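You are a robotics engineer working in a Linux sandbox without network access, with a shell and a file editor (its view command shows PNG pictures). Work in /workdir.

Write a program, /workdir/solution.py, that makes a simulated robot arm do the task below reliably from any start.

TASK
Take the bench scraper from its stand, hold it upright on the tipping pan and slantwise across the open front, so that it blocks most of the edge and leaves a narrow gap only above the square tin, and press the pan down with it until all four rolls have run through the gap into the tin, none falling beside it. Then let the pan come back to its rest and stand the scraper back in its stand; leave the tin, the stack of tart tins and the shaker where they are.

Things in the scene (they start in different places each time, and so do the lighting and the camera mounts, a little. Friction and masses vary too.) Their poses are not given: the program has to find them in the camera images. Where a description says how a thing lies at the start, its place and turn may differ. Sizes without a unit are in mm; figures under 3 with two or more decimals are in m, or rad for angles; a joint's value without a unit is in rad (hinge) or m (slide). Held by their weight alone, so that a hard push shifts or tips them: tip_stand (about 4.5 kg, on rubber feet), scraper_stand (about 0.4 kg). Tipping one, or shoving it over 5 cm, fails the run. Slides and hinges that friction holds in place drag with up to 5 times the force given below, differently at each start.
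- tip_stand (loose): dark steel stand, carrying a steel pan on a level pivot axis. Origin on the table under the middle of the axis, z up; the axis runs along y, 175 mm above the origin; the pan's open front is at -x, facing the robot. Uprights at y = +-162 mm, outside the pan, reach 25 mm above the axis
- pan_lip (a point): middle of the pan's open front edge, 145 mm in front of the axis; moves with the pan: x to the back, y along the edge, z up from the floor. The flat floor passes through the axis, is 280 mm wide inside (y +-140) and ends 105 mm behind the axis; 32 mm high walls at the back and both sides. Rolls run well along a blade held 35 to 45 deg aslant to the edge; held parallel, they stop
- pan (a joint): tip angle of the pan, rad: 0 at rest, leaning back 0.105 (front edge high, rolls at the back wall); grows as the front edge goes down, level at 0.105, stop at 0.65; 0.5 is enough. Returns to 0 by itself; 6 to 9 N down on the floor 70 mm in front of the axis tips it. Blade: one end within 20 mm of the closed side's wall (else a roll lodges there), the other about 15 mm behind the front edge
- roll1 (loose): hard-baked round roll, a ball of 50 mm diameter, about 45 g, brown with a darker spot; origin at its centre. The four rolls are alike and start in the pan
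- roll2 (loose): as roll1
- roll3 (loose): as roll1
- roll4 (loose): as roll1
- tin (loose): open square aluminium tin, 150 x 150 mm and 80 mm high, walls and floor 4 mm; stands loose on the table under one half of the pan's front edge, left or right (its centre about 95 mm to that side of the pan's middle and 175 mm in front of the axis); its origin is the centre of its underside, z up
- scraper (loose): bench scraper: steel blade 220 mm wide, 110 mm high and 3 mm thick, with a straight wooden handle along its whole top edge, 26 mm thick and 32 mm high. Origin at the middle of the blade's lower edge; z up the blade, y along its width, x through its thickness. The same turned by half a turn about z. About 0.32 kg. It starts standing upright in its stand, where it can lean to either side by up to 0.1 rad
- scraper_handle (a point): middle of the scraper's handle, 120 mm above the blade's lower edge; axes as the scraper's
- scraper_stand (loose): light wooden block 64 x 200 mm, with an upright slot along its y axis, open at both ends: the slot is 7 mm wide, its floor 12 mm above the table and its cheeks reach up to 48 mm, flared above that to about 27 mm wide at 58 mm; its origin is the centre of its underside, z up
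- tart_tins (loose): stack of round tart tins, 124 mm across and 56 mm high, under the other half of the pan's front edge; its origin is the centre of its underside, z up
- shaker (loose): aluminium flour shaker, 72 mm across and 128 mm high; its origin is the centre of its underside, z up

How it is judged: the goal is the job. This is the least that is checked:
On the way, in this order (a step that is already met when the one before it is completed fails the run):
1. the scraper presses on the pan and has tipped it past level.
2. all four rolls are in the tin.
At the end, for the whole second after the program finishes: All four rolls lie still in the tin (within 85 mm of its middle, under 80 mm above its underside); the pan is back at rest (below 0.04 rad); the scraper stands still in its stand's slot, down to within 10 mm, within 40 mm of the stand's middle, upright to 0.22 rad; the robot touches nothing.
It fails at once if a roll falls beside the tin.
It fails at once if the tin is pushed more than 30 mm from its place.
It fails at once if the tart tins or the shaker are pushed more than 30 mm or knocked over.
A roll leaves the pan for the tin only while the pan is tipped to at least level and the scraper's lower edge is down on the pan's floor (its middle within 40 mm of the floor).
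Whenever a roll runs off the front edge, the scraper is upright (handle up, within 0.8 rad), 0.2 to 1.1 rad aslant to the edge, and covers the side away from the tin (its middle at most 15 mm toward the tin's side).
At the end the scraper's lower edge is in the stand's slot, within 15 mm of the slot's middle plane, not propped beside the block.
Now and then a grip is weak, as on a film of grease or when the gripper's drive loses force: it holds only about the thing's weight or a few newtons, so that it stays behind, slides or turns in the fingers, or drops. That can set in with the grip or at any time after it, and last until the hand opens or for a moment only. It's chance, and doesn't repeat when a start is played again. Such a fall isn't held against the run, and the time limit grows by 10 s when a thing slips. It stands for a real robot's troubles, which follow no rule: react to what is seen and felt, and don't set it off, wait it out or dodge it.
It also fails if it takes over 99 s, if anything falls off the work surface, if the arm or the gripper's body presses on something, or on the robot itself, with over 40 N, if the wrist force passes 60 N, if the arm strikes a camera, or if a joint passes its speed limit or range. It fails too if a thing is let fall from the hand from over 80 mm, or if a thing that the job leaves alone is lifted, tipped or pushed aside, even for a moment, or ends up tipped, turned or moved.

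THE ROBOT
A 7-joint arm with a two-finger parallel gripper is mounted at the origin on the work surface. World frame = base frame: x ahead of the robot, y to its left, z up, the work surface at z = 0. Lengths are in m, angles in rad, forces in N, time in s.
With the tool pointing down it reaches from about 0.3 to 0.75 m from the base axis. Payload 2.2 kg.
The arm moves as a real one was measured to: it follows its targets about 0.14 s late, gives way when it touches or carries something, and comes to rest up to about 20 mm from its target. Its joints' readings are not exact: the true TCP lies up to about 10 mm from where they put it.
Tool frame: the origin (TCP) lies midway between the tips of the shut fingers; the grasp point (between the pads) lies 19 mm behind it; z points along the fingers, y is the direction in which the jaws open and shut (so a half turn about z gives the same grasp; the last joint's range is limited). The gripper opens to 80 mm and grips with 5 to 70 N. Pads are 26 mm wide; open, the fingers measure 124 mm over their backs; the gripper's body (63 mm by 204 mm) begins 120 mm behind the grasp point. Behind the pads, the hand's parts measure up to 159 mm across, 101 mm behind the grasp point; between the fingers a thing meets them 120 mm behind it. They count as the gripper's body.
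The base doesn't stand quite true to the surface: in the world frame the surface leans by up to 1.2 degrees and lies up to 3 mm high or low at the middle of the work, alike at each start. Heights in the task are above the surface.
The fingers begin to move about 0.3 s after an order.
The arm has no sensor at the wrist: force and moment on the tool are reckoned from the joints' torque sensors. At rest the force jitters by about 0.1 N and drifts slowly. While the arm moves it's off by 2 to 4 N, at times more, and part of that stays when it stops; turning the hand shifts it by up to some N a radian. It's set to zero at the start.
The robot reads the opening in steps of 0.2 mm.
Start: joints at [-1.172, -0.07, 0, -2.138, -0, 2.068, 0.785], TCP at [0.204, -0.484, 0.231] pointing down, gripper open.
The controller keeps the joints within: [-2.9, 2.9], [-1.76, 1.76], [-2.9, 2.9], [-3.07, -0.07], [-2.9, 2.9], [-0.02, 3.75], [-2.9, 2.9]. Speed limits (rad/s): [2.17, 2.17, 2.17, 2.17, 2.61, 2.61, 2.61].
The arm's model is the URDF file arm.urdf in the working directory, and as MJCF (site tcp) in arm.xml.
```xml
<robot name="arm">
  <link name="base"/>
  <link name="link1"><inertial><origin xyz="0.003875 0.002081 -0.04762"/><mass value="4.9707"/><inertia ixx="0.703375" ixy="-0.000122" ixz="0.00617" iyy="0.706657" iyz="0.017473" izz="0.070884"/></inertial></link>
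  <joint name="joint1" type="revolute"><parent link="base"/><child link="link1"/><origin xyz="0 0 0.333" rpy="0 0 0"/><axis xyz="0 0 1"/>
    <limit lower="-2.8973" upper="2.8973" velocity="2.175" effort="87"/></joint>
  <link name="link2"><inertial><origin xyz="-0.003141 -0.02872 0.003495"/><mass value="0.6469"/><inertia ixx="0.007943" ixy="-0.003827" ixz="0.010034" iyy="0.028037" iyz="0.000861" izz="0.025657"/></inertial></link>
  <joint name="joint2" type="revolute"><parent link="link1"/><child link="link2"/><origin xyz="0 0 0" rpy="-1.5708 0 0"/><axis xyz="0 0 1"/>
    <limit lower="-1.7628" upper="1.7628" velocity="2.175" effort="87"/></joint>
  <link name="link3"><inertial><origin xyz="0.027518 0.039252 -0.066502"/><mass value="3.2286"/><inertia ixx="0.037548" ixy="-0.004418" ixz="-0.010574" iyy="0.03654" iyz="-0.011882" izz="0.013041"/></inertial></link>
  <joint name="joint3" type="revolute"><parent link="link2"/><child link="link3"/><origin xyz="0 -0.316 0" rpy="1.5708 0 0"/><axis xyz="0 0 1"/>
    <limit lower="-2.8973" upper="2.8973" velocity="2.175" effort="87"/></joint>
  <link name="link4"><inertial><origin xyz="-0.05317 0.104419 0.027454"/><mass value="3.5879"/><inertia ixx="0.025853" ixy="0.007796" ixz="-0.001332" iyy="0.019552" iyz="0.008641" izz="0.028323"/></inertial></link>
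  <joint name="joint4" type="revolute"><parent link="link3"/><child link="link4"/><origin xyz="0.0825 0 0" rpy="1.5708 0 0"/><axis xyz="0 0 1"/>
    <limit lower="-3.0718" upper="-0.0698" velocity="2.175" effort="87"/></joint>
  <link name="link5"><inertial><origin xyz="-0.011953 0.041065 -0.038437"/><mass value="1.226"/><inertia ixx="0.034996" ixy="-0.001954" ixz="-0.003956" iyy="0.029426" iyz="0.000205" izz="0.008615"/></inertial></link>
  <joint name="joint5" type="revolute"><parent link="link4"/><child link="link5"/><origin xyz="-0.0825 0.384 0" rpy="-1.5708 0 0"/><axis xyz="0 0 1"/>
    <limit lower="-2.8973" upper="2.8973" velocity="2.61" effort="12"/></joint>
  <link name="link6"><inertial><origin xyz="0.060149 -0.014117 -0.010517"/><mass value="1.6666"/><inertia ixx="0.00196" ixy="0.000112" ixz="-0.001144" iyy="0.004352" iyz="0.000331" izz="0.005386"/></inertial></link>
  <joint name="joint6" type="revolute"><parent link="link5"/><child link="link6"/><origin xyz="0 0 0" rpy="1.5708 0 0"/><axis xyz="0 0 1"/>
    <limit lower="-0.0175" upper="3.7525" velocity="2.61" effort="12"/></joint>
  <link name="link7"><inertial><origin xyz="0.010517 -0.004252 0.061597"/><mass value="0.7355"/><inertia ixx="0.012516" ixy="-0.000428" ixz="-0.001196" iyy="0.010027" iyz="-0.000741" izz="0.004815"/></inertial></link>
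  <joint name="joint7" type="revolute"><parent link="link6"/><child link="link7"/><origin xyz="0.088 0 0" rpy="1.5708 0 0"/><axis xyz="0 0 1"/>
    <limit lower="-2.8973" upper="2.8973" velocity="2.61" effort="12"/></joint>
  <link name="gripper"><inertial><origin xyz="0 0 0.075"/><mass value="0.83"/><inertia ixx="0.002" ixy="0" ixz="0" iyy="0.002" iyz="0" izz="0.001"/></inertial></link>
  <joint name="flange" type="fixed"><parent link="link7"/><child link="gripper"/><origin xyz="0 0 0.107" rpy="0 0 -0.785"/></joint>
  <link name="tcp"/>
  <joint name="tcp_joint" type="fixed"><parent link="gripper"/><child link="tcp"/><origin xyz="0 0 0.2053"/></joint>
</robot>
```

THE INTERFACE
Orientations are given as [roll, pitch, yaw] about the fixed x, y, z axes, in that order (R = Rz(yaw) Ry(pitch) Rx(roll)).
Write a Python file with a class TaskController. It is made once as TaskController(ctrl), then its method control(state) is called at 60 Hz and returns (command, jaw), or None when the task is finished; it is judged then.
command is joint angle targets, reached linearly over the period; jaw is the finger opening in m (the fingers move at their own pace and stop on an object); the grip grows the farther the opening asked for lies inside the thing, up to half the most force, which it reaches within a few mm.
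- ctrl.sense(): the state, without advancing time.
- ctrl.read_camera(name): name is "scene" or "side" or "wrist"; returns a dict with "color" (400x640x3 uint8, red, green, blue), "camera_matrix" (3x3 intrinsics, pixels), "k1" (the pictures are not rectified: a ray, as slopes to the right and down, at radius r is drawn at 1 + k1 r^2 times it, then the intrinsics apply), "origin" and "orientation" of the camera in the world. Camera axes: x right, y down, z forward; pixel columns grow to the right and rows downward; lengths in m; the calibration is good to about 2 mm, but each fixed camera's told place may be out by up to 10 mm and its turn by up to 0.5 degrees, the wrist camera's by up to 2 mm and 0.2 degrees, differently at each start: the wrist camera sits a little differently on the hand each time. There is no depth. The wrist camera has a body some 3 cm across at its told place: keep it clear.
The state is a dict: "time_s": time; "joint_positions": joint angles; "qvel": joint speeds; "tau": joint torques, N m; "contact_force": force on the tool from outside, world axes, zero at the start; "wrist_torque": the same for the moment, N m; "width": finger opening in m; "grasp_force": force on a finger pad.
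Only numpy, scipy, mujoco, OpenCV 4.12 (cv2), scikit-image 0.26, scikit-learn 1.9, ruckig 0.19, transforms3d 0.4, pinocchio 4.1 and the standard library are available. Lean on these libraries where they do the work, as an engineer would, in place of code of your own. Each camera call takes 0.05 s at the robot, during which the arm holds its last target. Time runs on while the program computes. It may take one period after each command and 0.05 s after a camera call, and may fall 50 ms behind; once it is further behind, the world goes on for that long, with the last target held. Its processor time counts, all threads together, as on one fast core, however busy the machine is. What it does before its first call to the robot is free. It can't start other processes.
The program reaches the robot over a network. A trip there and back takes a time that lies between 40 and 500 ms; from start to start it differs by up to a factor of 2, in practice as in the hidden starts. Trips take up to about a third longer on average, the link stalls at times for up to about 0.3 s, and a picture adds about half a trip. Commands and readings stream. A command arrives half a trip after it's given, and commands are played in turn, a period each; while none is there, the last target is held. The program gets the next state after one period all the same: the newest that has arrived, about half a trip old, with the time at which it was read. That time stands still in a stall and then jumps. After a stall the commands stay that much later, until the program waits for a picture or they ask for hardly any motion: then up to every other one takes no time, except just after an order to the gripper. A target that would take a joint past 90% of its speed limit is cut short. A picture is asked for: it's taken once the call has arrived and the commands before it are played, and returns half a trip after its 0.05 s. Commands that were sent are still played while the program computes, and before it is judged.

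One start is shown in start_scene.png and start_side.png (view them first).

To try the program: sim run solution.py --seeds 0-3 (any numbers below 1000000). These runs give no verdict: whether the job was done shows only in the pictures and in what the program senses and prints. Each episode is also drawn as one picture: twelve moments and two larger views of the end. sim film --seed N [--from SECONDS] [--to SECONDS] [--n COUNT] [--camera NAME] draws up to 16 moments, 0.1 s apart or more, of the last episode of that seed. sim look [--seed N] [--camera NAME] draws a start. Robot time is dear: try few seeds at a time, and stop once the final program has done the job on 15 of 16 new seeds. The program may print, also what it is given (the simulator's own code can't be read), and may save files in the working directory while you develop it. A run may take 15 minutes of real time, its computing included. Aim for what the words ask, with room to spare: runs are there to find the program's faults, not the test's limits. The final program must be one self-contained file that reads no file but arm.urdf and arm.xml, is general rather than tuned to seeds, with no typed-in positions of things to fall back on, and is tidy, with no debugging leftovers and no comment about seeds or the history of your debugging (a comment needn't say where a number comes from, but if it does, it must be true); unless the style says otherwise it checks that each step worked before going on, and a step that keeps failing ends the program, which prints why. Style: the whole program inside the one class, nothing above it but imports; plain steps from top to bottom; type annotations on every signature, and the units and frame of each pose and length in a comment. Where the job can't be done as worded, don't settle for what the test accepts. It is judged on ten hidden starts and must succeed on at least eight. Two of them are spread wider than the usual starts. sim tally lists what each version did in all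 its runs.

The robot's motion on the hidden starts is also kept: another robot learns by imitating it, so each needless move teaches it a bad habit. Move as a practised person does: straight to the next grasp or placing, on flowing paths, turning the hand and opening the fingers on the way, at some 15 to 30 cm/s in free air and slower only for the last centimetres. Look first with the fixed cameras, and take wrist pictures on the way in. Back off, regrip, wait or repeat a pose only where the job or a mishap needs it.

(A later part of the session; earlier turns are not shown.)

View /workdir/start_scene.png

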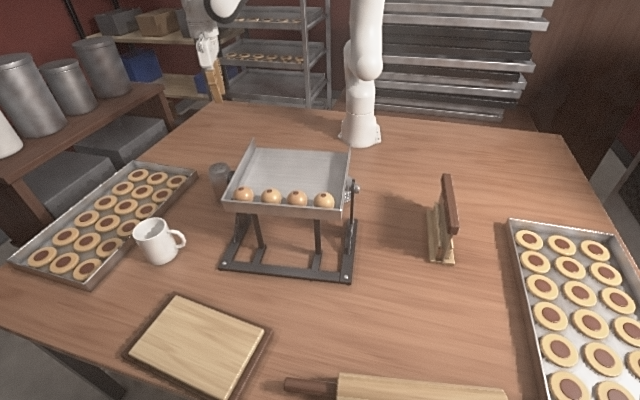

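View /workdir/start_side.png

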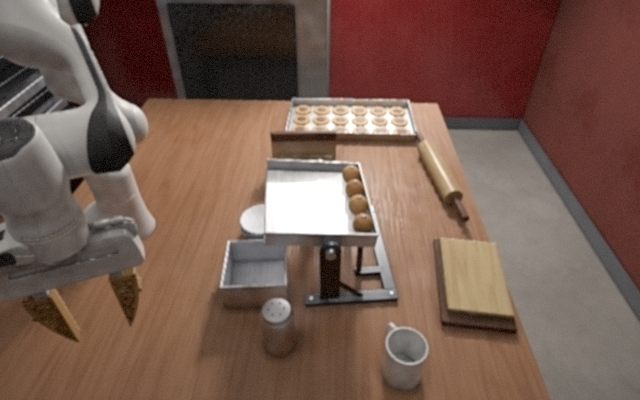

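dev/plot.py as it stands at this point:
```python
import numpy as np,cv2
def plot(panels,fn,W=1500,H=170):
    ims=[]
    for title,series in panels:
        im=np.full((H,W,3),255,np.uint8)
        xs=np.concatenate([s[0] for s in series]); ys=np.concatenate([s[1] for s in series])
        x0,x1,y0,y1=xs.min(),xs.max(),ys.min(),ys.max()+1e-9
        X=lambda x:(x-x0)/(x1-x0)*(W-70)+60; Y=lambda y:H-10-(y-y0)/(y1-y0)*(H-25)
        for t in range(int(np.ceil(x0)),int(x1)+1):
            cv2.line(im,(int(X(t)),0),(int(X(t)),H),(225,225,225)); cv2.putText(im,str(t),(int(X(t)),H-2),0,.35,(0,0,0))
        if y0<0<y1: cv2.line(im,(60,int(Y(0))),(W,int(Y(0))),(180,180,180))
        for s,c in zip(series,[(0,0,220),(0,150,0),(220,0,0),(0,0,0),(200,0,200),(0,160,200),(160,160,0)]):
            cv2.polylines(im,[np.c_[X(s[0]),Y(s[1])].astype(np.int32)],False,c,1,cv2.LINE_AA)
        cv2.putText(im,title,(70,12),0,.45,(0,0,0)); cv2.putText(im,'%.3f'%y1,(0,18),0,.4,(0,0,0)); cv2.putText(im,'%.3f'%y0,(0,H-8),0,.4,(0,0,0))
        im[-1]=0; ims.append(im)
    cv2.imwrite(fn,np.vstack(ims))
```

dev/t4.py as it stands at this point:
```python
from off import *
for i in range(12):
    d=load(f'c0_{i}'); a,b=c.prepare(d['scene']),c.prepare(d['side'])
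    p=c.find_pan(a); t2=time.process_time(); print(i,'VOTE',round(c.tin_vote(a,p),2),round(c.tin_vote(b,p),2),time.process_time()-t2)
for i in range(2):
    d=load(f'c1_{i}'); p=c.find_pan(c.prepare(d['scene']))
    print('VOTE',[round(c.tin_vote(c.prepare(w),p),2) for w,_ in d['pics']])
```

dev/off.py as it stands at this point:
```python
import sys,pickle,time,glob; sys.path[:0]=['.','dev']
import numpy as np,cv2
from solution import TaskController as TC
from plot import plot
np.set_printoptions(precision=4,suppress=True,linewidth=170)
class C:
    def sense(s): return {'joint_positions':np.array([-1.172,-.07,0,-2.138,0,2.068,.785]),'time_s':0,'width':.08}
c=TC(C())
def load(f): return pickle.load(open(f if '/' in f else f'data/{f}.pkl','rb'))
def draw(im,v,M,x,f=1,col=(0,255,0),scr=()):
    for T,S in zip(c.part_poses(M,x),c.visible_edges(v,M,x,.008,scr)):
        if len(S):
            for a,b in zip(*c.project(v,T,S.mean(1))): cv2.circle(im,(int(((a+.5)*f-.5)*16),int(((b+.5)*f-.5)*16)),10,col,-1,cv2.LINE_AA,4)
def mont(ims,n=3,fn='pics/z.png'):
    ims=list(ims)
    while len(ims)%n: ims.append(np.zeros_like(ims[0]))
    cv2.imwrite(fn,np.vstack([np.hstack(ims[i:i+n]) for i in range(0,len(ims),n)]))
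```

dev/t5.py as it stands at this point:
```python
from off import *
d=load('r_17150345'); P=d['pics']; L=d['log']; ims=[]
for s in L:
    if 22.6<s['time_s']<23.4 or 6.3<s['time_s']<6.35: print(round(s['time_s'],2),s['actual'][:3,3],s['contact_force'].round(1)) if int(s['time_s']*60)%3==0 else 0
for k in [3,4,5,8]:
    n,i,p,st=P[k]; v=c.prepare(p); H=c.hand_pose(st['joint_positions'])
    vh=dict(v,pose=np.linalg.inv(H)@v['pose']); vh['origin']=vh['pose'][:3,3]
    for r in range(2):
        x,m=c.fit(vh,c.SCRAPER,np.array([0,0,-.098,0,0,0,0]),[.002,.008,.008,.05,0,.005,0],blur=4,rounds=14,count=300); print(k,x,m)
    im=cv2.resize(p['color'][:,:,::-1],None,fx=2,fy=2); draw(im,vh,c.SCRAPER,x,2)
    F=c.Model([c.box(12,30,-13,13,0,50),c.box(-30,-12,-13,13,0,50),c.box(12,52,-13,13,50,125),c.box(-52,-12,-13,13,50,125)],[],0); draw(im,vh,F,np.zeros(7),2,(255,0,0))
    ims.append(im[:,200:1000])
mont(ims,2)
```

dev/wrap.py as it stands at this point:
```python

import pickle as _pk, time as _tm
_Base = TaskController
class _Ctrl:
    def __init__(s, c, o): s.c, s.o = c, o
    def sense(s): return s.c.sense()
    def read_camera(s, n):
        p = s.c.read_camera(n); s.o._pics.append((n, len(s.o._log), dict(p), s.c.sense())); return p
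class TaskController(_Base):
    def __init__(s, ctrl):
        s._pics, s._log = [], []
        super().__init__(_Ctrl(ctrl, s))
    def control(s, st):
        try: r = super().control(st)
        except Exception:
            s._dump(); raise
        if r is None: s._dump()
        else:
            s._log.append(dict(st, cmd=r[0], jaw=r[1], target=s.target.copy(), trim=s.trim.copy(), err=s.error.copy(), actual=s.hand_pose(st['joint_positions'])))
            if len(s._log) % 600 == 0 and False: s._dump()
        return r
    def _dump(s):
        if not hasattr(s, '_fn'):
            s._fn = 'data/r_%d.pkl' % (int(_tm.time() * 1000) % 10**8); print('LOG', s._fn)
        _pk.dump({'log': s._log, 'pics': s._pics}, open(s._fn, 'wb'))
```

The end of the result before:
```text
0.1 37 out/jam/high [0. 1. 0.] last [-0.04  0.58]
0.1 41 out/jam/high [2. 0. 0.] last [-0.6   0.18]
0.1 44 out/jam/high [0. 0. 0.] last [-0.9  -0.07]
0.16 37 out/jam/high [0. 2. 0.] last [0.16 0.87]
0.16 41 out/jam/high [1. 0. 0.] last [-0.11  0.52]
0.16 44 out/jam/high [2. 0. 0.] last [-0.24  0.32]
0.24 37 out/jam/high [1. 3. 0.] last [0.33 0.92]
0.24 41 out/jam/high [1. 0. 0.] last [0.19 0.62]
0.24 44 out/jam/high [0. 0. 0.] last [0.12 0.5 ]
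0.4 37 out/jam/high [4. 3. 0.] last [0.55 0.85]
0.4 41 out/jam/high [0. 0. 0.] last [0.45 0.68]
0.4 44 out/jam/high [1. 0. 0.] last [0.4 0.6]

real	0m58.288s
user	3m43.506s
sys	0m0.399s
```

```bash
cd /workdir; cat > solution.py <<'E'
from collections import deque
from typing import Any, Callable, Generator, NamedTuple, Optional, Sequence

import cv2
import mujoco
import numpy as np
from scipy.spatial.transform import Rotation


class TaskController:
    """Takes the scraper, tips the pan with it so that the rolls run into the tin, and stands it back.

    Lengths are in m, angles in rad, forces in N, times in s, and poses in the world frame, unless a
    comment says otherwise.
    - A pose is a 4x4 matrix.
    - A placing is [x, y, z, roll, pitch, yaw, hinge]: the pose of a model's origin, and the turn of
      its hinged part about the model's y axis.
    - The hand frame lies at the TCP with the axes of a scraper held square: x through the jaws,
      y toward the wrist camera, z up the fingers.
    - Steps that take time are generators, which yield once per control period.
    """

    class Mishap(Exception):
        """A step did not work; the job goes on from where things are now."""

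    class Failure(Exception):
        """The job cannot go on."""

    class Model(NamedTuple):
        """A thing as boxes, each [lowest corner, highest corner] in m in its part's frame."""
        fixed: list
        hinged: list

    RATE = 60  # Hz
    ATTEMPTS = 6

    # The arm, taken as a spring with dry friction in its joints.
    JOINT_STIFFNESS = np.array([40.0, 30, 50, 25, 35, 25, 10])  # N m/rad
    FLANGE_STIFFNESS = np.array([400.0, 400, 400, 15, 15, 15])  # N/m and N m/rad, world axes
    FRICTION = np.array([0.75, 1.3, 0.7, 0.8, 1.0, 0.45, 0.33])  # N m
    SAG = 2.0  # N, upward force that keeps the empty hand from sagging
    FLANGE_BACK = 0.2053  # m from the TCP back to the flange
    TOOL_TO_HAND = np.array([[0.0, 1, 0, 0], [1, 0, 0, 0], [0, 0, -1, 0], [0, 0, 0, 1]])
    FAST, SLOW = 0.27, 0.06  # m/s, in free air and for the last centimetres

    # The grip.
    OPEN = 0.062  # m between the pads
    HELD_WIDTH = (0.018, 0.030)  # m between the pads with the handle in them
    FIRM = 31.0  # N on a pad; a sound grip gives 35
    SQUARE_GRIP = np.array([0, 0, -0.094, 0, 0, 0, 0])  # placing of the scraper in the hand frame
    SCRAPER_WEIGHT = 3.1  # N

    # The pan; its frame lies at the middle of the axis, x to the back, z up from the floor.
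    AXIS_HEIGHT, SLOT_FLOOR = 0.175, 0.012  # m above the table
    LEVEL = 0.105  # rad of tip at which the floor is level
    TIP, FULL_TIP = 0.48, 0.58  # rad of tip: to pour, and to free a roll that lingers
    SLANT = np.radians(42)  # rad between the blade and the front edge
    LIP_GAP, WALL_GAP = 0.015, 0.010  # m from the blade's ends to the front edge and the closed wall
    PRESS = 4.5  # N with which the blade tips the pan
    HOVER = 0.07  # m from the floor up to the blade's edge when it is carried over the walls

    def __init__(self, ctrl: Any) -> None:
        cv2.setNumThreads(1)
        self.ctrl = ctrl
        self.rng = np.random.default_rng(0)
        self.arm = mujoco.MjModel.from_xml_path("arm.xml")
        self.data = mujoco.MjData(self.arm)

        # Boxes as x, y and z ranges in mm. Origins: the middle of the pan's axis, of the blade's
        # lower edge and of the slot's floor. The scraper leans in its stand as on a hinge.
        box = self.box
        self.pan_model = self.Model(
            [box(-50, 160, -177, -147, -173, -165), box(-50, 160, 147, 177, -173, -165),
             box(130, 160, -177, 177, -173, -165)],
            [box(-145, 108, -143, 143, -3, 0), box(105, 108, -143, 143, -3, 32),
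             box(-145, 108, -143, -140, -3, 32), box(-145, 108, 140, 143, -3, 32)])
        self.scraper_model = self.Model(
            [], [box(-13, 13, -110, 110, 106, 133), box(-1.5, 1.5, -110, 110, 0, 110)])
        self.stand_model = self.Model(
            [box(-32, 32, -100, 100, -12, 0), box(-15, -3.5, -95, 95, 0, 44), box(3.5, 15, -95, 95, 0, 44)],
            self.scraper_model.hinged)
        self.hand_model = self.Model(  # shut on the handle, in the hand frame
            [box(14, 32, -15, 15, -3, 50), box(-32, -14, -15, 15, -3, 50),
             box(14, 56, -15, 15, 45, 125), box(-56, -14, -15, 15, 45, 125)], [])

        self.pan = self.stand = np.zeros(7)  # placings, to be found
        self.tin_side = 0  # +1 or -1 along the pan's y axis, to be found
        self.grip = self.SQUARE_GRIP  # placing of the scraper in the hand frame
        self.holding = False
        self.slipped = False  # the grip has been weak since it was last measured
        self.poured = False

        self.state = ctrl.sense()
        self.q = np.array(self.state["joint_positions"])  # rad, joints for the target
        self.target = self.hand_pose(self.q)
        self.jaw = self.state["width"]  # m
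        self.load = 0.0  # N, expected on the hand, downward
        self.touching = False
        self.targets = deque([self.target] * 42, maxlen=42)  # the latest poses asked for
        self.felt = deque([self.state] * 6, maxlen=6)  # the latest states
        self.trim = np.zeros(6)  # m and rad, world axes, added to the target
        self.heading = np.zeros(7)  # -1 to 1, the way each joint last moved
        self.relief = np.zeros(7)  # rad, added to the joints against friction and load
        self.steps = self.job()

    def control(self, state: dict) -> Optional[tuple[np.ndarray, float]]:
        self.state = state
        self.felt.append(state)
        self.slipped |= self.holding and state["grasp_force"] < self.FIRM
        try:
            next(self.steps)
        except StopIteration:
            print("Done: the pan is empty and the scraper is back in its stand.")
            return None
        except self.Failure as failure:
            print(f"Stopped: {failure}.")
            return None
        return self.joint_command(), self.jaw

    # ---------------------------------------------------------------- the job

    def job(self) -> Generator:
        self.survey()
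        for _ in range(self.ATTEMPTS):
            try:
                if not self.holding:
                    yield from self.take_scraper()
                if not self.poured:
                    yield from self.carry_to_pan()
                    yield from self.set_blade_on_pan()
                    yield from self.pour()
                yield from self.carry_to_stand()
                yield from self.stand_scraper()
                return
            except self.Mishap as mishap:
                print(f"At {self.state['time_s']:.1f} s: {mishap}.")
        raise self.Failure(f"{self.ATTEMPTS} attempts went wrong")

    def survey(self) -> None:
        """Finds the pan, the scraper and the tin's side with the fixed cameras."""
        for _ in range(3):
            scene, side = self.look("scene"), self.look("side")
            self.pan, pan_match = self.find_pan(scene)
            self.stand, stand_match = self.find_scraper(scene)
            vote = self.tin_vote(scene) + self.tin_vote(side)
            print("DBG survey", self.pan.round(3), self.stand.round(3), round(pan_match, 2), round(stand_match, 2), round(vote, 2))
            if pan_match > 0.35 and stand_match > 0.22 and abs(vote) > 0.08:
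                self.tin_side = 1 if vote > 0 else -1
                return
        raise self.Failure("the fixed cameras do not show the pan, the scraper and the tin clearly")

    def take_scraper(self) -> Generator:
        """Grips the handle straight above the slot, which also rights a leaning scraper."""
        self.grip, self.jaw = self.SQUARE_GRIP, self.OPEN
        hover = self.raised(self.hand_at_slot(), 0.11)
        legs = [(hover, self.FAST)]
        if (self.target[1, 3] - self.pan[1]) * (hover[1, 3] - self.pan[1]) < 0:
            over_pan = self.pan[2] + 0.11  # m, height of the TCP
            vias = [self.displaced(self.target, share * self.difference(hover, self.target)) for share in (0.3, 0.8)]
            legs[:0] = [(self.raised(via, max(over_pan - via[2, 3], 0)), self.FAST) for via in vias]
        yield from self.move(legs, 0.9)
        if not self.see_scraper_in_stand():
            raise self.Failure("the scraper is not in its stand")

        seat = self.hand_at_slot()
        if not (yield from self.move([(self.raised(seat, 0.04), 0.18), (seat, 0.09)], 0.5, self.push_over(12))):
            yield from self.move([(hover, 0.15)], 0.4)
            raise self.Mishap("the fingers met something on the way to the handle")
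        yield from self.wait(0.3, self.arrived)
        yield from self.close_hand()

    def carry_to_pan(self) -> Generator:
        """Lifts the scraper out of the slot and brings it above its place on the pan."""
        hover = self.raised(self.hand_on_pan(0.0), self.HOVER)
        start = self.target
        legs = [(hover, self.FAST)]
        if np.linalg.norm(hover[:2, 3] - start[:2, 3]) > 0.1:
            top = self.raised(start, hover[2, 3] - start[2, 3] + 0.015)
            legs[:0] = [(self.raised(start, 0.03), 0.12), (top, self.FAST)]

        def weak_over_slot() -> bool:
            return self.weak() and np.linalg.norm(self.target[:2, 3] - self.stand[:2]) < 0.02

        if not (yield from self.move(legs, 0.9, weak_over_slot)):
            yield from self.lower_into_slot()
            yield from self.open_hand()
            yield from self.move([(self.raised(self.hand_at_slot(), 0.11), 0.2)], 0.5)
            raise self.Mishap("the grip went weak over the stand")

    def set_blade_on_pan(self) -> Generator:
        """Measures the pan and the grip with the wrist camera, and sets the blade on the floor."""
        view = self.look("wrist")
        pan, match = self.fit([view], self.pan_model, self.pan, [.014, .014, .005, .008, .008, .03, 0],
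                              self.hand_solids(view["hand"]), thorough=True)
        print("DBG pan", pan.round(4), round(match, 2))
        if match < 0.35:
            raise self.Mishap("the wrist camera does not show the pan clearly")
        self.pan = pan
        self.measure_grip(view)

        rest = self.hand_on_pan(0.0)
        legs = [(self.raised(rest, 0.055), 0.12), (self.raised(rest, 0.003), 0.09)]
        if not (yield from self.move(legs, 0.4, self.push_over(12))):
            yield from self.lift_off_pan()
            self.slipped = True
            raise self.Mishap("the blade met something above the pan's floor")
        if self.weak():
            yield from self.regrip_on_pan()
            yield from self.lift_off_pan()
            raise self.Mishap("the grip went weak over the pan")

    def pour(self) -> Generator:
        """Turns the scraper about the pan's axis until the rolls have run out, and back again."""
        self.touching, self.load = True, self.SCRAPER_WEIGHT - self.PRESS
        tip = self.TIP
        pressed = yield from self.move(self.arc(0.0, tip, 0.045), 0.4, self.push_over(25))
        if not pressed:
            tip = self.commanded_tip()
        for _ in range(3):
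            yield from self.wait(0.6)
            view = self.look("wrist")
            guess = np.r_[self.pan[:6], self.LEVEL - tip + 0.04]
            tipped = self.fit([view], self.pan_model, guess, [.003, .003, .003, 0, 0, .005, .1],
                              self.hand_solids(view["hand"]), thorough=True)[0]
            self.poured = self.LEVEL - tipped[6] > 0.25 and not self.rolls_on_pan(view, tipped)
            S = np.linalg.inv(self.part_poses(tipped)[1]) @ view["hand"] @ self.frames(self.grip[:6])
            print("DBG tip", round(self.LEVEL - tipped[6], 3), "rear", (S @ [0, .11, 0, 1])[:3].round(4), "front", (S @ [0, -.11, 0, 1])[:3].round(4), self.poured)
            if self.poured or self.weak() or not pressed:
                break
            if tip < self.FULL_TIP:
                pressed = yield from self.move(self.arc(tip, self.FULL_TIP, 0.045), 0.4, self.push_over(25))
                tip = self.commanded_tip()

        yield from self.move(self.arc(tip, 0.0, 0.09), 0.4)
        if self.weak():
            yield from self.regrip_on_pan()
        self.touching, self.load = False, self.SCRAPER_WEIGHT
        if not self.poured:
            yield from self.lift_off_pan()
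            raise self.Mishap("the rolls have not all run out")

    def carry_to_stand(self) -> Generator:
        """Brings the blade above the slot, and checks from there that the pan is empty and at rest."""
        hover = self.raised(self.hand_at_slot(), 0.085)
        legs = [(hover, self.FAST)]
        if np.linalg.norm(hover[:2, 3] - self.target[:2, 3]) > 0.1:
            clear = self.raised(self.hand_on_pan(0.0), self.HOVER + 0.015)
            legs[:0] = [(clear, 0.18), (self.raised(hover, clear[2, 3] - hover[2, 3]), self.FAST)]
        yield from self.move(legs, 0.8)

        self.measure_grip(self.look("wrist"))
        scene = self.look("scene")
        pan = self.fit([scene], self.pan_model, self.pan, [.012, .012, .005, 0, 0, .03, .03], thorough=True)[0]
        print("DBG rest", round(self.LEVEL - pan[6], 3))
        if self.rolls_on_pan(scene, pan):
            self.poured = False
            raise self.Mishap("a roll is still on the pan")
        if self.LEVEL - pan[6] > self.LEVEL:
            print("The pan has not come back to its rest.")

    def stand_scraper(self) -> Generator:
        """Lowers the blade into the slot, lets go, backs off and checks that the scraper stands."""
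        yield from self.lower_into_slot()
        yield from self.open_hand()
        self.grip = self.SQUARE_GRIP
        yield from self.move([(self.raised(self.hand_at_slot(), 0.11), 0.2)], 0.5)
        if not self.see_scraper_in_stand():
            raise self.Mishap("the scraper does not stand in its slot")

    # ---------------------------------------------------------------- parts of steps

    def close_hand(self) -> Generator:
        for _ in range(3):
            self.jaw = 0.0
            yield from self.wait(1.3, lambda: min(state["grasp_force"] for state in self.felt) > self.FIRM)
            if self.HELD_WIDTH[0] < self.state["width"] < self.HELD_WIDTH[1] and not self.weak():
                self.holding, self.slipped, self.load = True, False, self.SCRAPER_WEIGHT
                return
            print(f"At {self.state['time_s']:.1f} s: no firm grip on the handle.")
            yield from self.open_hand()
        raise self.Failure("the handle cannot be gripped firmly")

    def open_hand(self, width: float = OPEN) -> Generator:
        """Lets go; width is the opening in m."""
        self.holding, self.load, self.jaw = False, 0.0, width
        yield from self.wait(1.5, lambda: self.state["width"] > 0.038)
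        self.touching = False

    def regrip_on_pan(self) -> Generator:
        """Lets the scraper stand on the pan's floor between the parted fingers, and grips it anew."""
        yield from self.open_hand(0.044)
        self.grip = self.SQUARE_GRIP
        yield from self.move([(self.hand_on_pan(0.0), self.SLOW)], 0.3)
        yield from self.close_hand()
        self.slipped = True

    def lift_off_pan(self) -> Generator:
        yield from self.move([(self.raised(self.hand_on_pan(0.0), self.HOVER), 0.15)], 0.4)

    def lower_into_slot(self) -> Generator:
        seat = self.hand_at_slot()
        above = np.clip(self.target[2, 3] - seat[2, 3], 0, 0.06)  # m; the flare ends 0.046 above the seat
        legs = [(self.raised(seat, above), 0.15), (self.raised(seat, min(above, 0.03)), 0.045), (seat, self.SLOW)]
        if not (yield from self.move(legs, 0.4, self.push_over(12))):
            reached = self.hand_pose(self.state["joint_positions"])
            if reached[2, 3] - seat[2, 3] > 0.03:
                yield from self.move([(self.raised(seat, 0.085), 0.12)], 0.4)
                self.slipped = True
                raise self.Mishap("the blade missed the slot")
            yield from self.move([(reached, self.SLOW)], 0.2)
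        self.touching = True

    def hand_at_slot(self) -> np.ndarray:
        """Pose of the hand with the scraper seated in its stand."""
        return self.frames(self.stand[:6]) @ np.linalg.inv(self.frames(self.grip[:6]))

    def hand_on_pan(self, tip: float) -> np.ndarray:
        """Pose of the hand with the blade aslant on the floor of the pan, tipped by tip (rad)."""
        floor = self.part_poses(np.r_[self.pan[:6], self.LEVEL - tip])[1]
        # The blade's middle and yaw in the pan's frame; the wrist camera is over its rear end.
        x = -0.145 + self.LIP_GAP + 0.11 * np.sin(self.SLANT)
        y = -self.tin_side * (0.14 - self.WALL_GAP - 0.11 * np.cos(self.SLANT))
        yaw = -np.pi / 2 - self.tin_side * (np.pi / 2 - self.SLANT)
        return floor @ self.frames([x, y, 0, 0, 0, yaw]) @ np.linalg.inv(self.frames(self.grip[:6]))

    def arc(self, start: float, end: float, speed: float) -> list:
        """Legs that take the pan from one tip (rad) to another, at speed (m/s)."""
        return [(self.hand_on_pan(tip), speed) for tip in np.linspace(start, end, 13)]

    def commanded_tip(self) -> float:
        """The tip (rad) that the hand's present target stands for."""
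        return float(np.linalg.norm(self.difference(self.target, self.hand_on_pan(0.0))[3:]))

    # ---------------------------------------------------------------- touch

    def weak(self) -> bool:
        return all(state["grasp_force"] < self.FIRM for state in self.felt)

    def push_over(self, limit: float) -> Callable[[], bool]:
        """A test for the force on the hand having changed from now by more than limit (N)."""
        def force() -> np.ndarray:
            return np.median([state["contact_force"] for state in self.felt], axis=0)

        before = force()
        return lambda: bool(np.linalg.norm(force() - before) > limit)

    def arrived(self) -> bool:
        miss = self.difference(self.target, self.hand_pose(self.state["joint_positions"]))
        return bool(np.linalg.norm(miss[:3]) < 0.005)

    # ---------------------------------------------------------------- seeing the things

    def find_pan(self, view: dict) -> tuple[np.ndarray, float]:
        """The pan's placing, searched for within the arm's reach, and how well it matches."""
        grid = self.grid(np.arange(0.42, 0.85, 0.0125), np.arange(-0.3, 0.3, 0.0125), self.AXIS_HEIGHT,
                         np.arange(-1.1, 1.1, 0.08), self.LEVEL)
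        return self.search(view, self.pan_model, grid, [.008, .008, .003, 0, 0, .04, 0], 0.08, 2)

    def find_scraper(self, view: dict) -> tuple[np.ndarray, float]:
        """The placing of the stand with the scraper in it, and how well it matches.

        Both are the colour of wood, so grey things are left out; the handle is darker than the table.
        """
        grey = (view["warm"] < 0.5 * np.median(view["warm"][150:])).astype(np.uint8)
        around = np.log(cv2.medianBlur(view["color"], 61).astype(np.float32) + 12).mean(2)
        dark = np.clip(around - view["light"], 0, 0.3) * (1 - cv2.dilate(grey, np.ones((3, 3))))
        wooden = dict(view, edges=view["edges"] * (1 - cv2.dilate(grey, np.ones((7, 7))))[..., None])

        grid = self.grid(np.arange(0.28, 0.78, 0.015), np.arange(-0.56, 0.56, 0.008), self.SLOT_FLOOR,
                         np.arange(-np.pi, 0, 0.1), 0.0)
        grid = grid[np.linalg.norm(grid[:, :2] - self.pan[:2], axis=1) > 0.2]
        handle = np.array([[0, y, 0.123] for y in np.linspace(-0.09, 0.09, 5)])  # m, scraper's frame
        darkness = self.sample(dark, *self.project(view, self.frames(grid[:, :6]), handle)).mean(1)
        # Each dark handle may lean either way, with its stand that much aside.
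        grid = np.repeat(grid[np.argsort(-darkness)[:4000]], 3, axis=0)
        grid[:, 6] = np.resize([-0.09, 0, 0.09], len(grid))
        grid[:, :2] -= 0.123 * grid[:, 6:] * np.c_[np.cos(grid[:, 5]), np.sin(grid[:, 5])]
        return self.search(wooden, self.stand_model, grid, [.008, .008, .003, 0, 0, .04, .05], 0.05, 5)

    def tin_vote(self, view: dict) -> float:
        """Above 0 if the square rim is seen on the pan's +y side and the round one on its -y side."""
        pan = self.fit([view], self.pan_model, self.pan, [.012, .012, .004, 0, 0, .03, 0], thorough=True)[0]
        base = self.frames(pan[:6])
        screens = [(box + [[-0.006], [0.006]], pose) for box, pose in self.solids(self.pan_model, pan)]
        angles = np.linspace(0, 2 * np.pi, 41)
        ring = np.c_[np.cos(angles), np.sin(angles)]
        square = np.c_[0.073 * ring / abs(ring).max(1, keepdims=True), np.full(41, 0.080)]  # m, tin's frame
        circle = np.c_[0.062 * ring, np.full(41, 0.056)]  # m, tart tins' frame
        shifts = np.linspace(-0.018, 0.018, 13)
        offsets = self.grid(shifts, shifts, 0.0, np.linspace(-0.15, 0.15, 7), 0.0)

        vote = 0.0
        for side in 1, -1:
            place = (base @ [-0.175, 0.095 * side, -self.AXIS_HEIGHT, 1])[:3]
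            placings = offsets + np.r_[place, 0, 0, pan[5], 0]
            matches, shares = [], []
            for rim in square, circle:
                pieces = np.stack([rim[:-1], rim[1:]], 1)
                shown = self.in_sight(view, pieces.mean(1) @ base[:3, :3].T + place, screens)
                matches.append(self.match(view, 0.8, placings, [pieces[shown]]).max())
                shares.append(shown.mean())
            vote += side * (matches[0] - matches[1]) * min(shares)
        return vote

    def see_scraper_in_stand(self) -> bool:
        """Measures the stand from above with the wrist camera, if the scraper stands in it."""
        view = self.look("wrist")
        spread = [.014, .014, .005, 0, 0, .04, .05]
        guesses = [np.r_[self.stand[:6], lean] for lean in (-0.08, 0, 0.08)]
        stand, match = max((self.fit([view], self.stand_model, guess, spread, thorough=True) for guess in guesses),
                           key=lambda fit: fit[1])
        print("DBG stand", stand.round(4), round(match, 2))
        if match < 0.4 or abs(stand[6]) > 0.2:
            return False
        self.stand = stand
        return True

    def measure_grip(self, wrist: dict) -> None:
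        """Finds how the scraper lies between the pads; after a slip the fixed cameras help."""
        to_hand = np.linalg.inv(wrist["hand"])
        views = [dict(wrist, pose=to_hand @ wrist["pose"])]
        fingers = self.solids(self.hand_model, np.zeros(7))
        along = np.tile(self.grip, (61, 1))
        along[:, 1] += np.linspace(-0.03, 0.03, 61)
        end = np.array([[[x, 0.11, 0.133], [x + 0.004, 0.11, 0.133]] for x in np.arange(-0.008, 0.008, 0.004)])
        slide = along[self.match(views[0], 0.7, along, [end]).argmax(), 1] - self.grip[1]
        print("DBG slide", round(slide, 4), self.slipped)
        if self.slipped or abs(slide) > 0.006:
            self.slipped = False
            for camera in "scene", "side":
                # The pan, seen by both, ties the fixed camera to the wrist camera.
                view = self.look(camera)
                seen = self.fit([view], self.pan_model, self.pan, [.012, .012, .005, .004, .004, .03, 0], thorough=True)[0]
                tie = self.frames(self.pan[:6]) @ np.linalg.inv(self.frames(seen[:6]))
                views.append(dict(view, pose=to_hand @ tie @ view["pose"]))
            screens = fingers + [(box, to_hand @ pose) for box, pose in self.solids(self.pan_model, self.pan)]
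            guesses = [self.grip + [0, 0.12 * turn, 0, turn, 0, 0, 0] for turn in (0, -0.2, 0.2)]
            grip, match = max((self.fit(views, self.scraper_model, guess, [.001, .015, .015, .1, 0, 0, 0], screens, thorough=True)
                       for guess in guesses), key=lambda fit: fit[1])
            self.grip = grip * [0, 1, 1, 1, 0, 0, 0]
            print("DBG grip", grip.round(4), round(match, 2))
        else:
            self.grip = self.grip + [0, slide, 0, 0, 0, 0, 0]

    def rolls_on_pan(self, view: dict, pan: np.ndarray) -> bool:
        """Whether anything brown shows at the height of a roll's middle over the grey floor."""
        floor = self.part_poses(pan)[1]
        spots = self.grid(np.arange(-0.1, 0.085, 0.01), np.arange(-0.11, 0.115, 0.01), 0.028, 0.0, 0.0)[:, :3]
        spots = spots @ floor[:3, :3].T + floor[:3, 3]
        screens = [(box + [[-0.004], [0.004]], pose) for box, pose in self.hand_solids(view["hand"])]
        spots = spots[self.in_sight(view, spots, screens)]
        warm = self.sample(view["warm"], *self.project(view, np.eye(4)[None], spots))[0]
        print("DBG warm", len(warm), np.sort(warm - np.median(warm))[-8:].round(2))
        return bool((warm > np.median(warm) + 0.3).sum() >= 5)

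    def hand_solids(self, hand: np.ndarray) -> list:
        """The fingers and the held scraper as (box, pose), for the hand at the given pose."""
        held = self.solids(self.hand_model, np.zeros(7)) + self.solids(self.scraper_model, self.grip)
        return [(box, hand @ pose) for box, pose in held]

    # ---------------------------------------------------------------- fitting models to pictures

    def look(self, camera: str) -> dict:
        """A picture, with the camera's and the hand's pose and the maps made from it."""
        view = dict(self.ctrl.read_camera(camera))
        view["pose"] = self.frames(np.r_[view["origin"], view["orientation"]])
        view["hand"] = self.hand_pose(self.ctrl.sense()["joint_positions"])
        red, green, blue = cv2.split(np.log(cv2.GaussianBlur(view["color"].astype(np.float32), (0, 0), 0.7) + 12))
        view["light"] = (red + green + blue) / 3
        view["warm"] = cv2.GaussianBlur(red - blue, (0, 0), 0.7)
        xx = yy = xy = 0
        for channel in view["light"], 1.5 * view["warm"], 2 * cv2.GaussianBlur(red - green, (0, 0), 0.7):
            gx, gy = cv2.Sobel(channel, -1, 1, 0, scale=1 / 8), cv2.Sobel(channel, -1, 0, 1, scale=1 / 8)
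            xx, yy, xy = xx + gx * gx, yy + gy * gy, xy + gx * gy
        # Cosine and sine of twice an edge's direction, times its strength from 0 to 1.
        size = np.sqrt(xx + yy) + 1e-6
        view["edges"] = cv2.merge([yy - xx, -2 * xy]) / (size * (size + 0.03))[..., None]
        return view

    def search(self, view: dict, model: Model, grid: np.ndarray, spread: Sequence[float], step: float,
               tries: int) -> tuple[np.ndarray, float]:
        """The best of the fits begun at the grid's best placings; step (m) spaces the edge samples."""
        scores = self.match(view, 1.3, grid, [self.box_edges(boxes, step) for boxes in model])
        fits = []
        for _ in range(tries):
            best = grid[scores.argmax()]
            scores[(np.hypot(*(grid[:, :2] - best[:2]).T) < 0.02) & (abs(grid[:, 5] - best[5]) < 0.25)] = -1
            fits.append(self.fit([view], model, best, spread))
        return max(fits, key=lambda fit: fit[1])

    def fit(self, views: Sequence[dict], model: Model, guess: np.ndarray, spread: Sequence[float],
            screens: Sequence = (), thorough: bool = False) -> tuple[np.ndarray, float]:
        """Lays the model's edges on the pictures' by the cross-entropy method, from blurred to sharp.

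        spread is the uncertainty of each figure of the guessed placing (m, rad); screens are
        (box, pose) that may hide the model. Returns the placing and its match.
        """
        blurs, count = (np.geomspace(5, 0.5, 13), 200) if thorough else (np.geomspace(2.5, 0.5, 9), 160)  # pixels
        found, scatter = np.array(guess), np.diag(spread)
        for i, blur in enumerate(blurs):
            if i % 4 == 0:
                edges = [self.visible_edges(view, model, found, screens) for view in views]
            tried = found + self.rng.standard_normal((count, len(scatter))) @ scatter
            scores = np.mean([self.match(view, blur, tried, seen) for view, seen in zip(views, edges)], axis=0)
            straying = (((tried - guess) / np.maximum(spread, 1e-9)) ** 2).sum(1)
            elite = np.argsort(0.002 * straying - scores)[:count // 10]
            scatter = (tried[elite] - found) / np.sqrt(len(elite))
            found = tried[elite].mean(0)
        return found, float(scores[elite].mean())

    def match(self, view: dict, blur: float, placings: np.ndarray, edges: list) -> np.ndarray:
        """For each placing, from -1 to 1, how well the parts' edge pieces lie along the picture's edges."""
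        image = cv2.GaussianBlur(view["edges"], (0, 0), blur)
        total = np.zeros(len(placings))
        for start in range(0, len(placings), 1000):
            chunk = slice(start, start + 1000)
            for poses, pieces in zip(self.part_poses(placings[chunk]), edges):
                if len(pieces):
                    (u0, v0), (u1, v1) = (self.project(view, poses, pieces[:, end]) for end in (0, 1))
                    du, dv, seen = u1 - u0, v1 - v0, self.sample(image, (u0 + u1) / 2, (v0 + v1) / 2)
                    along = seen[..., 0] * (du * du - dv * dv) + seen[..., 1] * 2 * du * dv
                    total[chunk] += (along / (du * du + dv * dv + 1e-3)).sum(1)
        return total / max(sum(map(len, edges)), 1)

    def visible_edges(self, view: dict, model: Model, placing: np.ndarray, screens: Sequence) -> list:
        """For each part, the edge pieces (m, in its frame) that the camera can see."""
        solids = self.solids(model, placing) + list(screens)
        result = []
        for boxes, pose in zip(model, self.part_poses(placing)):
            pieces = self.box_edges(boxes, 0.015)
            result.append(pieces[self.in_sight(view, pieces.mean(1) @ pose[:3, :3].T + pose[:3, 3], solids)])
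        return result

    def in_sight(self, view: dict, points: np.ndarray, solids: Sequence) -> np.ndarray:
        """Which points (m) are in the picture and not behind one of the (box, pose)."""
        u, v = self.project(view, np.eye(4), points)
        height, width = view["light"].shape
        clear = (u > 0) & (u < width - 1) & (v > 0) & (v < height - 1)
        for (low, high), pose in solids:
            start = (points - pose[:3, 3]) @ pose[:3, :3]
            ray = (view["pose"][:3, 3] - points) @ pose[:3, :3] + 1e-9
            a, b = (low + 2e-4 - start) / ray, (high - 2e-4 - start) / ray
            clear &= np.minimum(a, b).max(1).clip(0, 1) >= np.maximum(a, b).min(1).clip(0, 1)
        return clear

    @staticmethod
    def project(view: dict, poses: np.ndarray, points: np.ndarray) -> tuple[np.ndarray, np.ndarray]:
        """Pixel columns and rows of points (m) given in the frame of each of the poses."""
        to_camera = (np.linalg.inv(view["pose"]) @ poses)[..., :3, :].astype(np.float32)
        seen = to_camera @ np.c_[points, np.ones(len(points))].T.astype(np.float32)
        depth = np.maximum(seen[..., 2, :], 0.02)
        x, y = seen[..., 0, :] / depth, seen[..., 1, :] / depth
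        scale = 1 + np.float32(view["k1"]) * np.minimum(x * x + y * y, 3)
        k = view["camera_matrix"].astype(np.float32)
        return x * scale * k[0, 0] + k[0, 2], y * scale * k[1, 1] + k[1, 2]

    @staticmethod
    def sample(image: np.ndarray, u: np.ndarray, v: np.ndarray) -> np.ndarray:
        """The image's values at pixel columns u and rows v, in batches that cv2.remap can take."""
        return np.concatenate([cv2.remap(image, u[i:i + 30000], v[i:i + 30000], cv2.INTER_LINEAR)
                               for i in range(0, len(u), 30000)])

    @staticmethod
    def box(*ranges: float) -> np.ndarray:
        """A box in m from its x, y and z ranges in mm."""
        return np.reshape(ranges, (3, 2)).T / 1000

    @staticmethod
    def box_edges(boxes: list, step: float) -> np.ndarray:
        """The boxes' edges in pieces about step (m) long, each as its two ends."""
        pieces = [np.zeros((0, 2, 3))]
        for box in boxes:
            for axis in range(3):
                count = round((box[1, axis] - box[0, axis]) / step)
                for i, j in np.ndindex(2, 2):
                    line = np.zeros((count + 1, 3))
                    line[:, axis] = np.linspace(*box[:, axis], count + 1)
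                    line[:, axis - 1], line[:, axis - 2] = box[i, axis - 1], box[j, axis - 2]
                    pieces.append(np.stack([line[:-1], line[1:]], 1))
        return np.concatenate(pieces)

    def solids(self, model: Model, placing: np.ndarray) -> list:
        """The model's boxes as (box, pose)."""
        return [(box, pose) for boxes, pose in zip(model, self.part_poses(placing)) for box in boxes]

    def part_poses(self, placings: np.ndarray) -> tuple[np.ndarray, np.ndarray]:
        """Poses of the fixed and of the hinged part, for one placing or many."""
        fixed = self.frames(placings[..., :6])
        return fixed, fixed @ self.frames(placings[..., 6:] * [0, 0, 0, 0, 1, 0])

    @staticmethod
    def grid(xs: np.ndarray, ys: np.ndarray, z: float, yaws: Any, hinge: float) -> np.ndarray:
        """All level placings with these figures (m, rad)."""
        return np.stack(np.meshgrid(xs, ys, z, 0, 0, yaws, hinge), -1).reshape(-1, 7)

    # ---------------------------------------------------------------- moving the arm

    def move(self, legs: Sequence[tuple[np.ndarray, float]], blend: float,
             stop_if: Callable[[], bool] = lambda: False) -> Generator[None, None, bool]:
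        """Takes the hand along legs of (pose, speed in m/s), rounding the path over blend (s).

        Brakes and returns False if stop_if comes true, and raises a Mishap if the scraper is lost.
        """
        start = self.target
        points = np.array([np.zeros(6)] + [self.difference(pose, start) for pose, _ in legs])
        strides = np.diff(points, axis=0)
        # A turn of 1 rad counts as 0.2 m.
        lengths = np.maximum(np.linalg.norm(strides[:, :3], axis=1), 0.2 * np.linalg.norm(strides[:, 3:], axis=1))
        if lengths.sum() < 5e-4:
            return True
        times = np.r_[0, np.cumsum(lengths / [speed for _, speed in legs] + 1e-6)]
        ticks = np.arange(-blend, times[-1] + blend, 1 / self.RATE)
        window = np.hanning(round(blend * self.RATE))
        path = [np.convolve(np.interp(ticks, times, axis), window / window.sum(), "valid") for axis in points.T]
        periods = np.arange(len(path[0]))

        progress, pace, stopped, lost = 0.0, 1.0, False, False
        while progress < periods[-1] and pace > 0:
            lost = lost or (self.holding and self.state["width"] < self.HELD_WIDTH[0])
            stopped = stopped or lost or stop_if()
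            pace -= 0.1 * stopped
            progress += pace
            self.target = self.displaced(start, np.array([np.interp(progress, periods, axis) for axis in path]))
            yield
        if lost:
            yield from self.open_hand()
            raise self.Mishap("the scraper slipped out of the hand")
        return not stopped

    def wait(self, seconds: float, until: Callable[[], bool] = lambda: False) -> Generator:
        for _ in range(round(seconds * self.RATE)):
            if until():
                return
            yield

    def joint_command(self) -> np.ndarray:
        """Joint targets (rad) that bring the hand to the target in spite of friction and load."""
        # The readings lag, so they are held against the nearest target that is at least 0.2 s old.
        self.targets.append(self.target)
        errors = self.difference(np.array(self.targets)[:-12], self.hand_pose(self.state["joint_positions"]))
        self.error = error = errors[np.linalg.norm(errors * [1, 1, 1, .2, .2, .2], axis=1).argmin()]
        free = np.array([1, 1, 0, 0, 0, 1]) if self.touching else 1  # in contact, height and tilt may give
        limit = np.array([0.012] * 3 + [0.04] * 3)  # m and rad
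        self.trim = np.clip(self.trim + free * np.clip(error, -limit / 2, limit / 2) / self.RATE, -limit, limit)

        goal, before = self.displaced(self.target, self.trim), self.q.copy()
        for _ in range(2):
            miss = self.difference(goal, self.hand_pose(self.q))
            jacobian = self.jacobian(0.0)
            elbow_up = np.array([0, 0, -0.02 * self.q[2], 0, 0, 0, 0])
            damped = jacobian @ jacobian.T + 1e-4 * np.eye(6)
            self.q += jacobian.T @ np.linalg.solve(damped, miss - jacobian @ elbow_up) + elbow_up
        self.q = np.clip(self.q, self.arm.jnt_range[:, 0] + 0.06, self.arm.jnt_range[:, 1] - 0.06)

        self.heading = np.clip(self.heading + (self.q - before) / 0.003, -1, 1)
        torque = self.FRICTION * self.heading + jacobian[2] * (self.SAG + self.load)
        flange = self.jacobian(self.FLANGE_BACK)
        stiffness = np.diag(self.JOINT_STIFFNESS) + flange.T * self.FLANGE_STIFFNESS @ flange
        self.relief += 0.25 * (np.linalg.solve(stiffness, torque) - self.relief)
        return self.q + self.relief

    def hand_pose(self, q: np.ndarray) -> np.ndarray:
        """Pose of the hand frame at joint angles q (rad)."""
        self.data.qpos[:] = q
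        mujoco.mj_kinematics(self.arm, self.data)
        tool = np.eye(4)
        tool[:3, :3], tool[:3, 3] = self.data.site("tcp").xmat.reshape(3, 3), self.data.site("tcp").xpos
        return tool @ self.TOOL_TO_HAND

    def jacobian(self, back: float) -> np.ndarray:
        """Jacobian, world axes, of the point back (m) behind the TCP, at the joints last given to hand_pose."""
        mujoco.mj_comPos(self.arm, self.data)
        tcp, result = self.data.site("tcp"), np.zeros((6, 7))
        mujoco.mj_jac(self.arm, self.data, result[:3], result[3:], tcp.xpos - back * tcp.xmat[2::3],
                      self.arm.body("gripper").id)
        return result

    # ---------------------------------------------------------------- poses

    @staticmethod
    def frames(values: Any) -> np.ndarray:
        """Poses from one or many [x, y, z, roll, pitch, yaw] (m, rad)."""
        values = np.asarray(values, float)
        poses = np.zeros(values.shape[:-1] + (4, 4))
        poses[..., :3, :3] = Rotation.from_euler("xyz", values[..., 3:]).as_matrix()
        poses[..., :3, 3], poses[..., 3, 3] = values[..., :3], 1
        return poses

    @staticmethod
    def difference(poses: np.ndarray, origin: np.ndarray) -> np.ndarray:
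        """Shift (m) and rotation vector (rad), world axes, from origin to one or many poses."""
        turn = Rotation.from_matrix(poses[..., :3, :3] @ origin[:3, :3].T).as_rotvec()
        return np.concatenate([poses[..., :3, 3] - origin[:3, 3], turn], -1)

    @staticmethod
    def displaced(pose: np.ndarray, offset: np.ndarray) -> np.ndarray:
        """The pose moved by a shift (m) and a rotation vector (rad), world axes."""
        result = pose.copy()
        result[:3, :3] = Rotation.from_rotvec(offset[3:]).as_matrix() @ pose[:3, :3]
        result[:3, 3] += offset[:3]
        return result

    def raised(self, pose: np.ndarray, height: float) -> np.ndarray:
        """The pose moved up by height (m)."""
        return self.displaced(pose, np.array([0, 0, height, 0, 0, 0]))
E
sed -i 's/^_Base = TaskController/_Base = TaskController\nnp.set_printoptions(suppress=True, linewidth=200)/' dev/wrap.py
cat > dev/off.py <<'E'
import sys,pickle,time,glob; sys.path[:0]=['.','dev']
import numpy as np,cv2
from solution import TaskController as TC
from plot import plot
np.set_printoptions(precision=4,suppress=True,linewidth=170)
class C:
    st={'joint_positions':np.array([-1.172,-.07,0,-2.138,0,2.068,.785]),'time_s':0,'width':.08}; pics={}
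    def sense(s): return s.st
    def read_camera(s,n): return s.pics[n]
c=TC(C())
def load(f): return pickle.load(open(f if '/' in f else f'data/{f}.pkl','rb'))
def view(e):
    n,i,p,st=e; C.pics[n]=p; C.st=st; return c.look(n)
def draw(im,v,M,x,f=1,col=(0,255,0),scr=()):
    for T,S in zip(c.part_poses(x),c.visible_edges(v,M,x,scr)):
        if len(S):
            for a,b in zip(*c.project(v,T,S.mean(1))): cv2.circle(im,(int(((a+.5)*f-.5)*16),int(((b+.5)*f-.5)*16)),14,col,-1,cv2.LINE_AA,4)
def mont(ims,n=3,fn='pics/z.png'):
    ims=list(ims)
    while len(ims)%n: ims.append(np.zeros_like(ims[0]))
    cv2.imwrite(fn,np.vstack([np.hstack(ims[i:i+n]) for i in range(0,len(ims),n)]))
E
cat > dev/t4.py <<'E'
from off import *
for i in range(12):
    C.pics=load(f'c0_{i}'); c.survey()
P=load('r_17150345')['pics']; view(P[0]); view(P[1]); c.survey(); view(P[2]); c.see_scraper_in_stand()
c.grip=np.array([0,0,-.098,0,0,0,0]); v=view(P[4])
for k in range(3):
    t=time.process_time(); p,m=c.fit([v],c.pan_model,c.pan,[.014,.014,.005,.008,.008,.03,0],c.hand_solids(v['hand']),thorough=True); print(p,m,time.process_time()-t)
c.pan=p; c.measure_grip(v); print(c.rolls_on_pan(v,p))
v=view(P[5]); q=c.fit([v],c.pan_model,np.r_[p[:6],-.33],[.003,.003,.003,0,0,.005,.1],c.hand_solids(v['hand']),thorough=True); print(q,c.rolls_on_pan(v,q[0]))
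view(P[6]); view(P[7]); c.pan=q[0]; c.slipped=True; c.measure_grip(v); c.pan=p
c.grip=np.array([0,0,-.098,0,0,0,0]); c.measure_grip(view(P[8]))
for k in 0,9:
    v=view(P[k]); q=c.fit([v],c.pan_model,c.pan,[.012,.012,.005,0,0,.03,.03],thorough=True); print(q,c.rolls_on_pan(v,q[0]))
view(P[10]); c.see_scraper_in_stand()
E
OMP_NUM_THREADS=1 python dev/t4.py
```

```text
DBG survey [ 0.625 -0.121  0.179  0.     0.    -0.238  0.105] [ 0.397  0.338  0.011  0.     0.    -1.745  0.011] 0.57 0.51 0.63
DBG survey [ 0.566 -0.103  0.172  0.     0.    -0.564  0.105] [ 0.544  0.329  0.01   0.     0.    -1.486  0.034] 0.56 0.57 0.48
DBG survey [ 0.636 -0.087  0.172  0.     0.    -0.203  0.105] [ 0.634  0.293  0.006  0.     0.    -1.518  0.023] 0.59 0.57 0.71
DBG survey [ 0.611  0.011  0.174  0.     0.    -0.025  0.105] [ 0.51  -0.289  0.012  0.     0.    -1.464 -0.04 ] 0.62 0.36 -0.73
DBG survey [ 0.607 -0.118  0.178  0.     0.    -0.448  0.105] [ 0.429  0.33   0.006  0.     0.    -1.357 -0.005] 0.52 0.5 -0.45
DBG survey [ 0.652 -0.036  0.177  0.     0.    -0.028  0.105] [ 0.613  0.286  0.011  0.     0.    -1.609  0.   ] 0.63 0.49 0.77
DBG survey [ 0.622  0.026  0.18   0.     0.    -0.034  0.105] [ 0.519 -0.453  0.011  0.     0.    -1.569  0.037] 0.6 0.45 -0.68
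DBG survey [0.627 0.023 0.175 0.    0.    0.073 0.105] [ 0.558  0.307  0.007  0.     0.    -1.743  0.004] 0.6 0.53 0.59
DBG survey [ 0.594  0.004  0.179  0.     0.    -0.46   0.105] [ 0.441 -0.394  0.01   0.     0.    -1.767 -0.042] 0.57 0.51 0.47
DBG survey [0.676 0.04  0.177 0.    0.    0.018 0.105] [ 0.596 -0.283  0.005  0.     0.    -1.379  0.037] 0.6 0.42 -0.59
DBG survey [0.598 0.057 0.176 0.    0.    0.268 0.105] [ 0.589 -0.301  0.014  0.     0.    -1.554 -0.045] 0.66 0.47 -0.56
DBG survey [ 0.624 -0.094  0.176  0.     0.    -0.143  0.105] [ 0.405  0.315  0.002  0.     0.    -1.784  0.022] 0.62 0.59 -0.66
DBG survey [ 0.611  0.011  0.174  0.     0.    -0.025  0.105] [ 0.506 -0.292  0.01   0.     0.    -1.464 -0.041] 0.62 0.37 -0.74
DBG stand [ 0.5011 -0.293   0.0085  0.      0.     -1.5129  0.0157] 0.72
[ 0.6027  0.0074  0.1755  0.0004 -0.0162 -0.0509  0.105 ] 0.7551067918763125 0.04720326500000027
[ 0.6026  0.0075  0.1758  0.0022 -0.0172 -0.0505  0.105 ] 0.757474596697585 0.04624540300000035
[ 0.6026  0.0075  0.176   0.0007 -0.0174 -0.0506  0.105 ] 0.7569072271648206 0.047193184000001054
DBG slide -0.004 False
DBG warm 250 [0.64 0.64 0.65 0.65 0.65 0.65 0.66 0.74]
True
DBG warm 242 [0.02 0.02 0.02 0.02 0.02 0.02 0.02 0.03]
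(array([ 0.6033,  0.0046,  0.1726,  0.0007, -0.0174, -0.0566, -0.245 ]), 0.7434280897086522) False
DBG slide -0.001 True
DBG grip [-0.0014 -0.0073 -0.1003 -0.0455  0.      0.      0.    ] 0.53
DBG slide -0.008 False
DBG grip [-0.0038  0.0002 -0.1243  0.0445  0.      0.      0.    ] 0.29
DBG warm 437 [0.41 0.41 0.41 0.41 0.42 0.43 0.45 0.47]
(array([ 0.612 ,  0.0105,  0.1733,  0.0007, -0.0174, -0.0207,  0.1039]), 0.6172599335791359) True
DBG warm 437 [0.01 0.01 0.01 0.01 0.01 0.01 0.01 0.01]
(array([ 0.6115,  0.0101,  0.1725,  0.0007, -0.0174, -0.0172,  0.1014]), 0.6306634741769711) False
DBG stand [ 0.4995 -0.2942  0.0065  0.      0.     -1.5129  0.0984] 0.63
```

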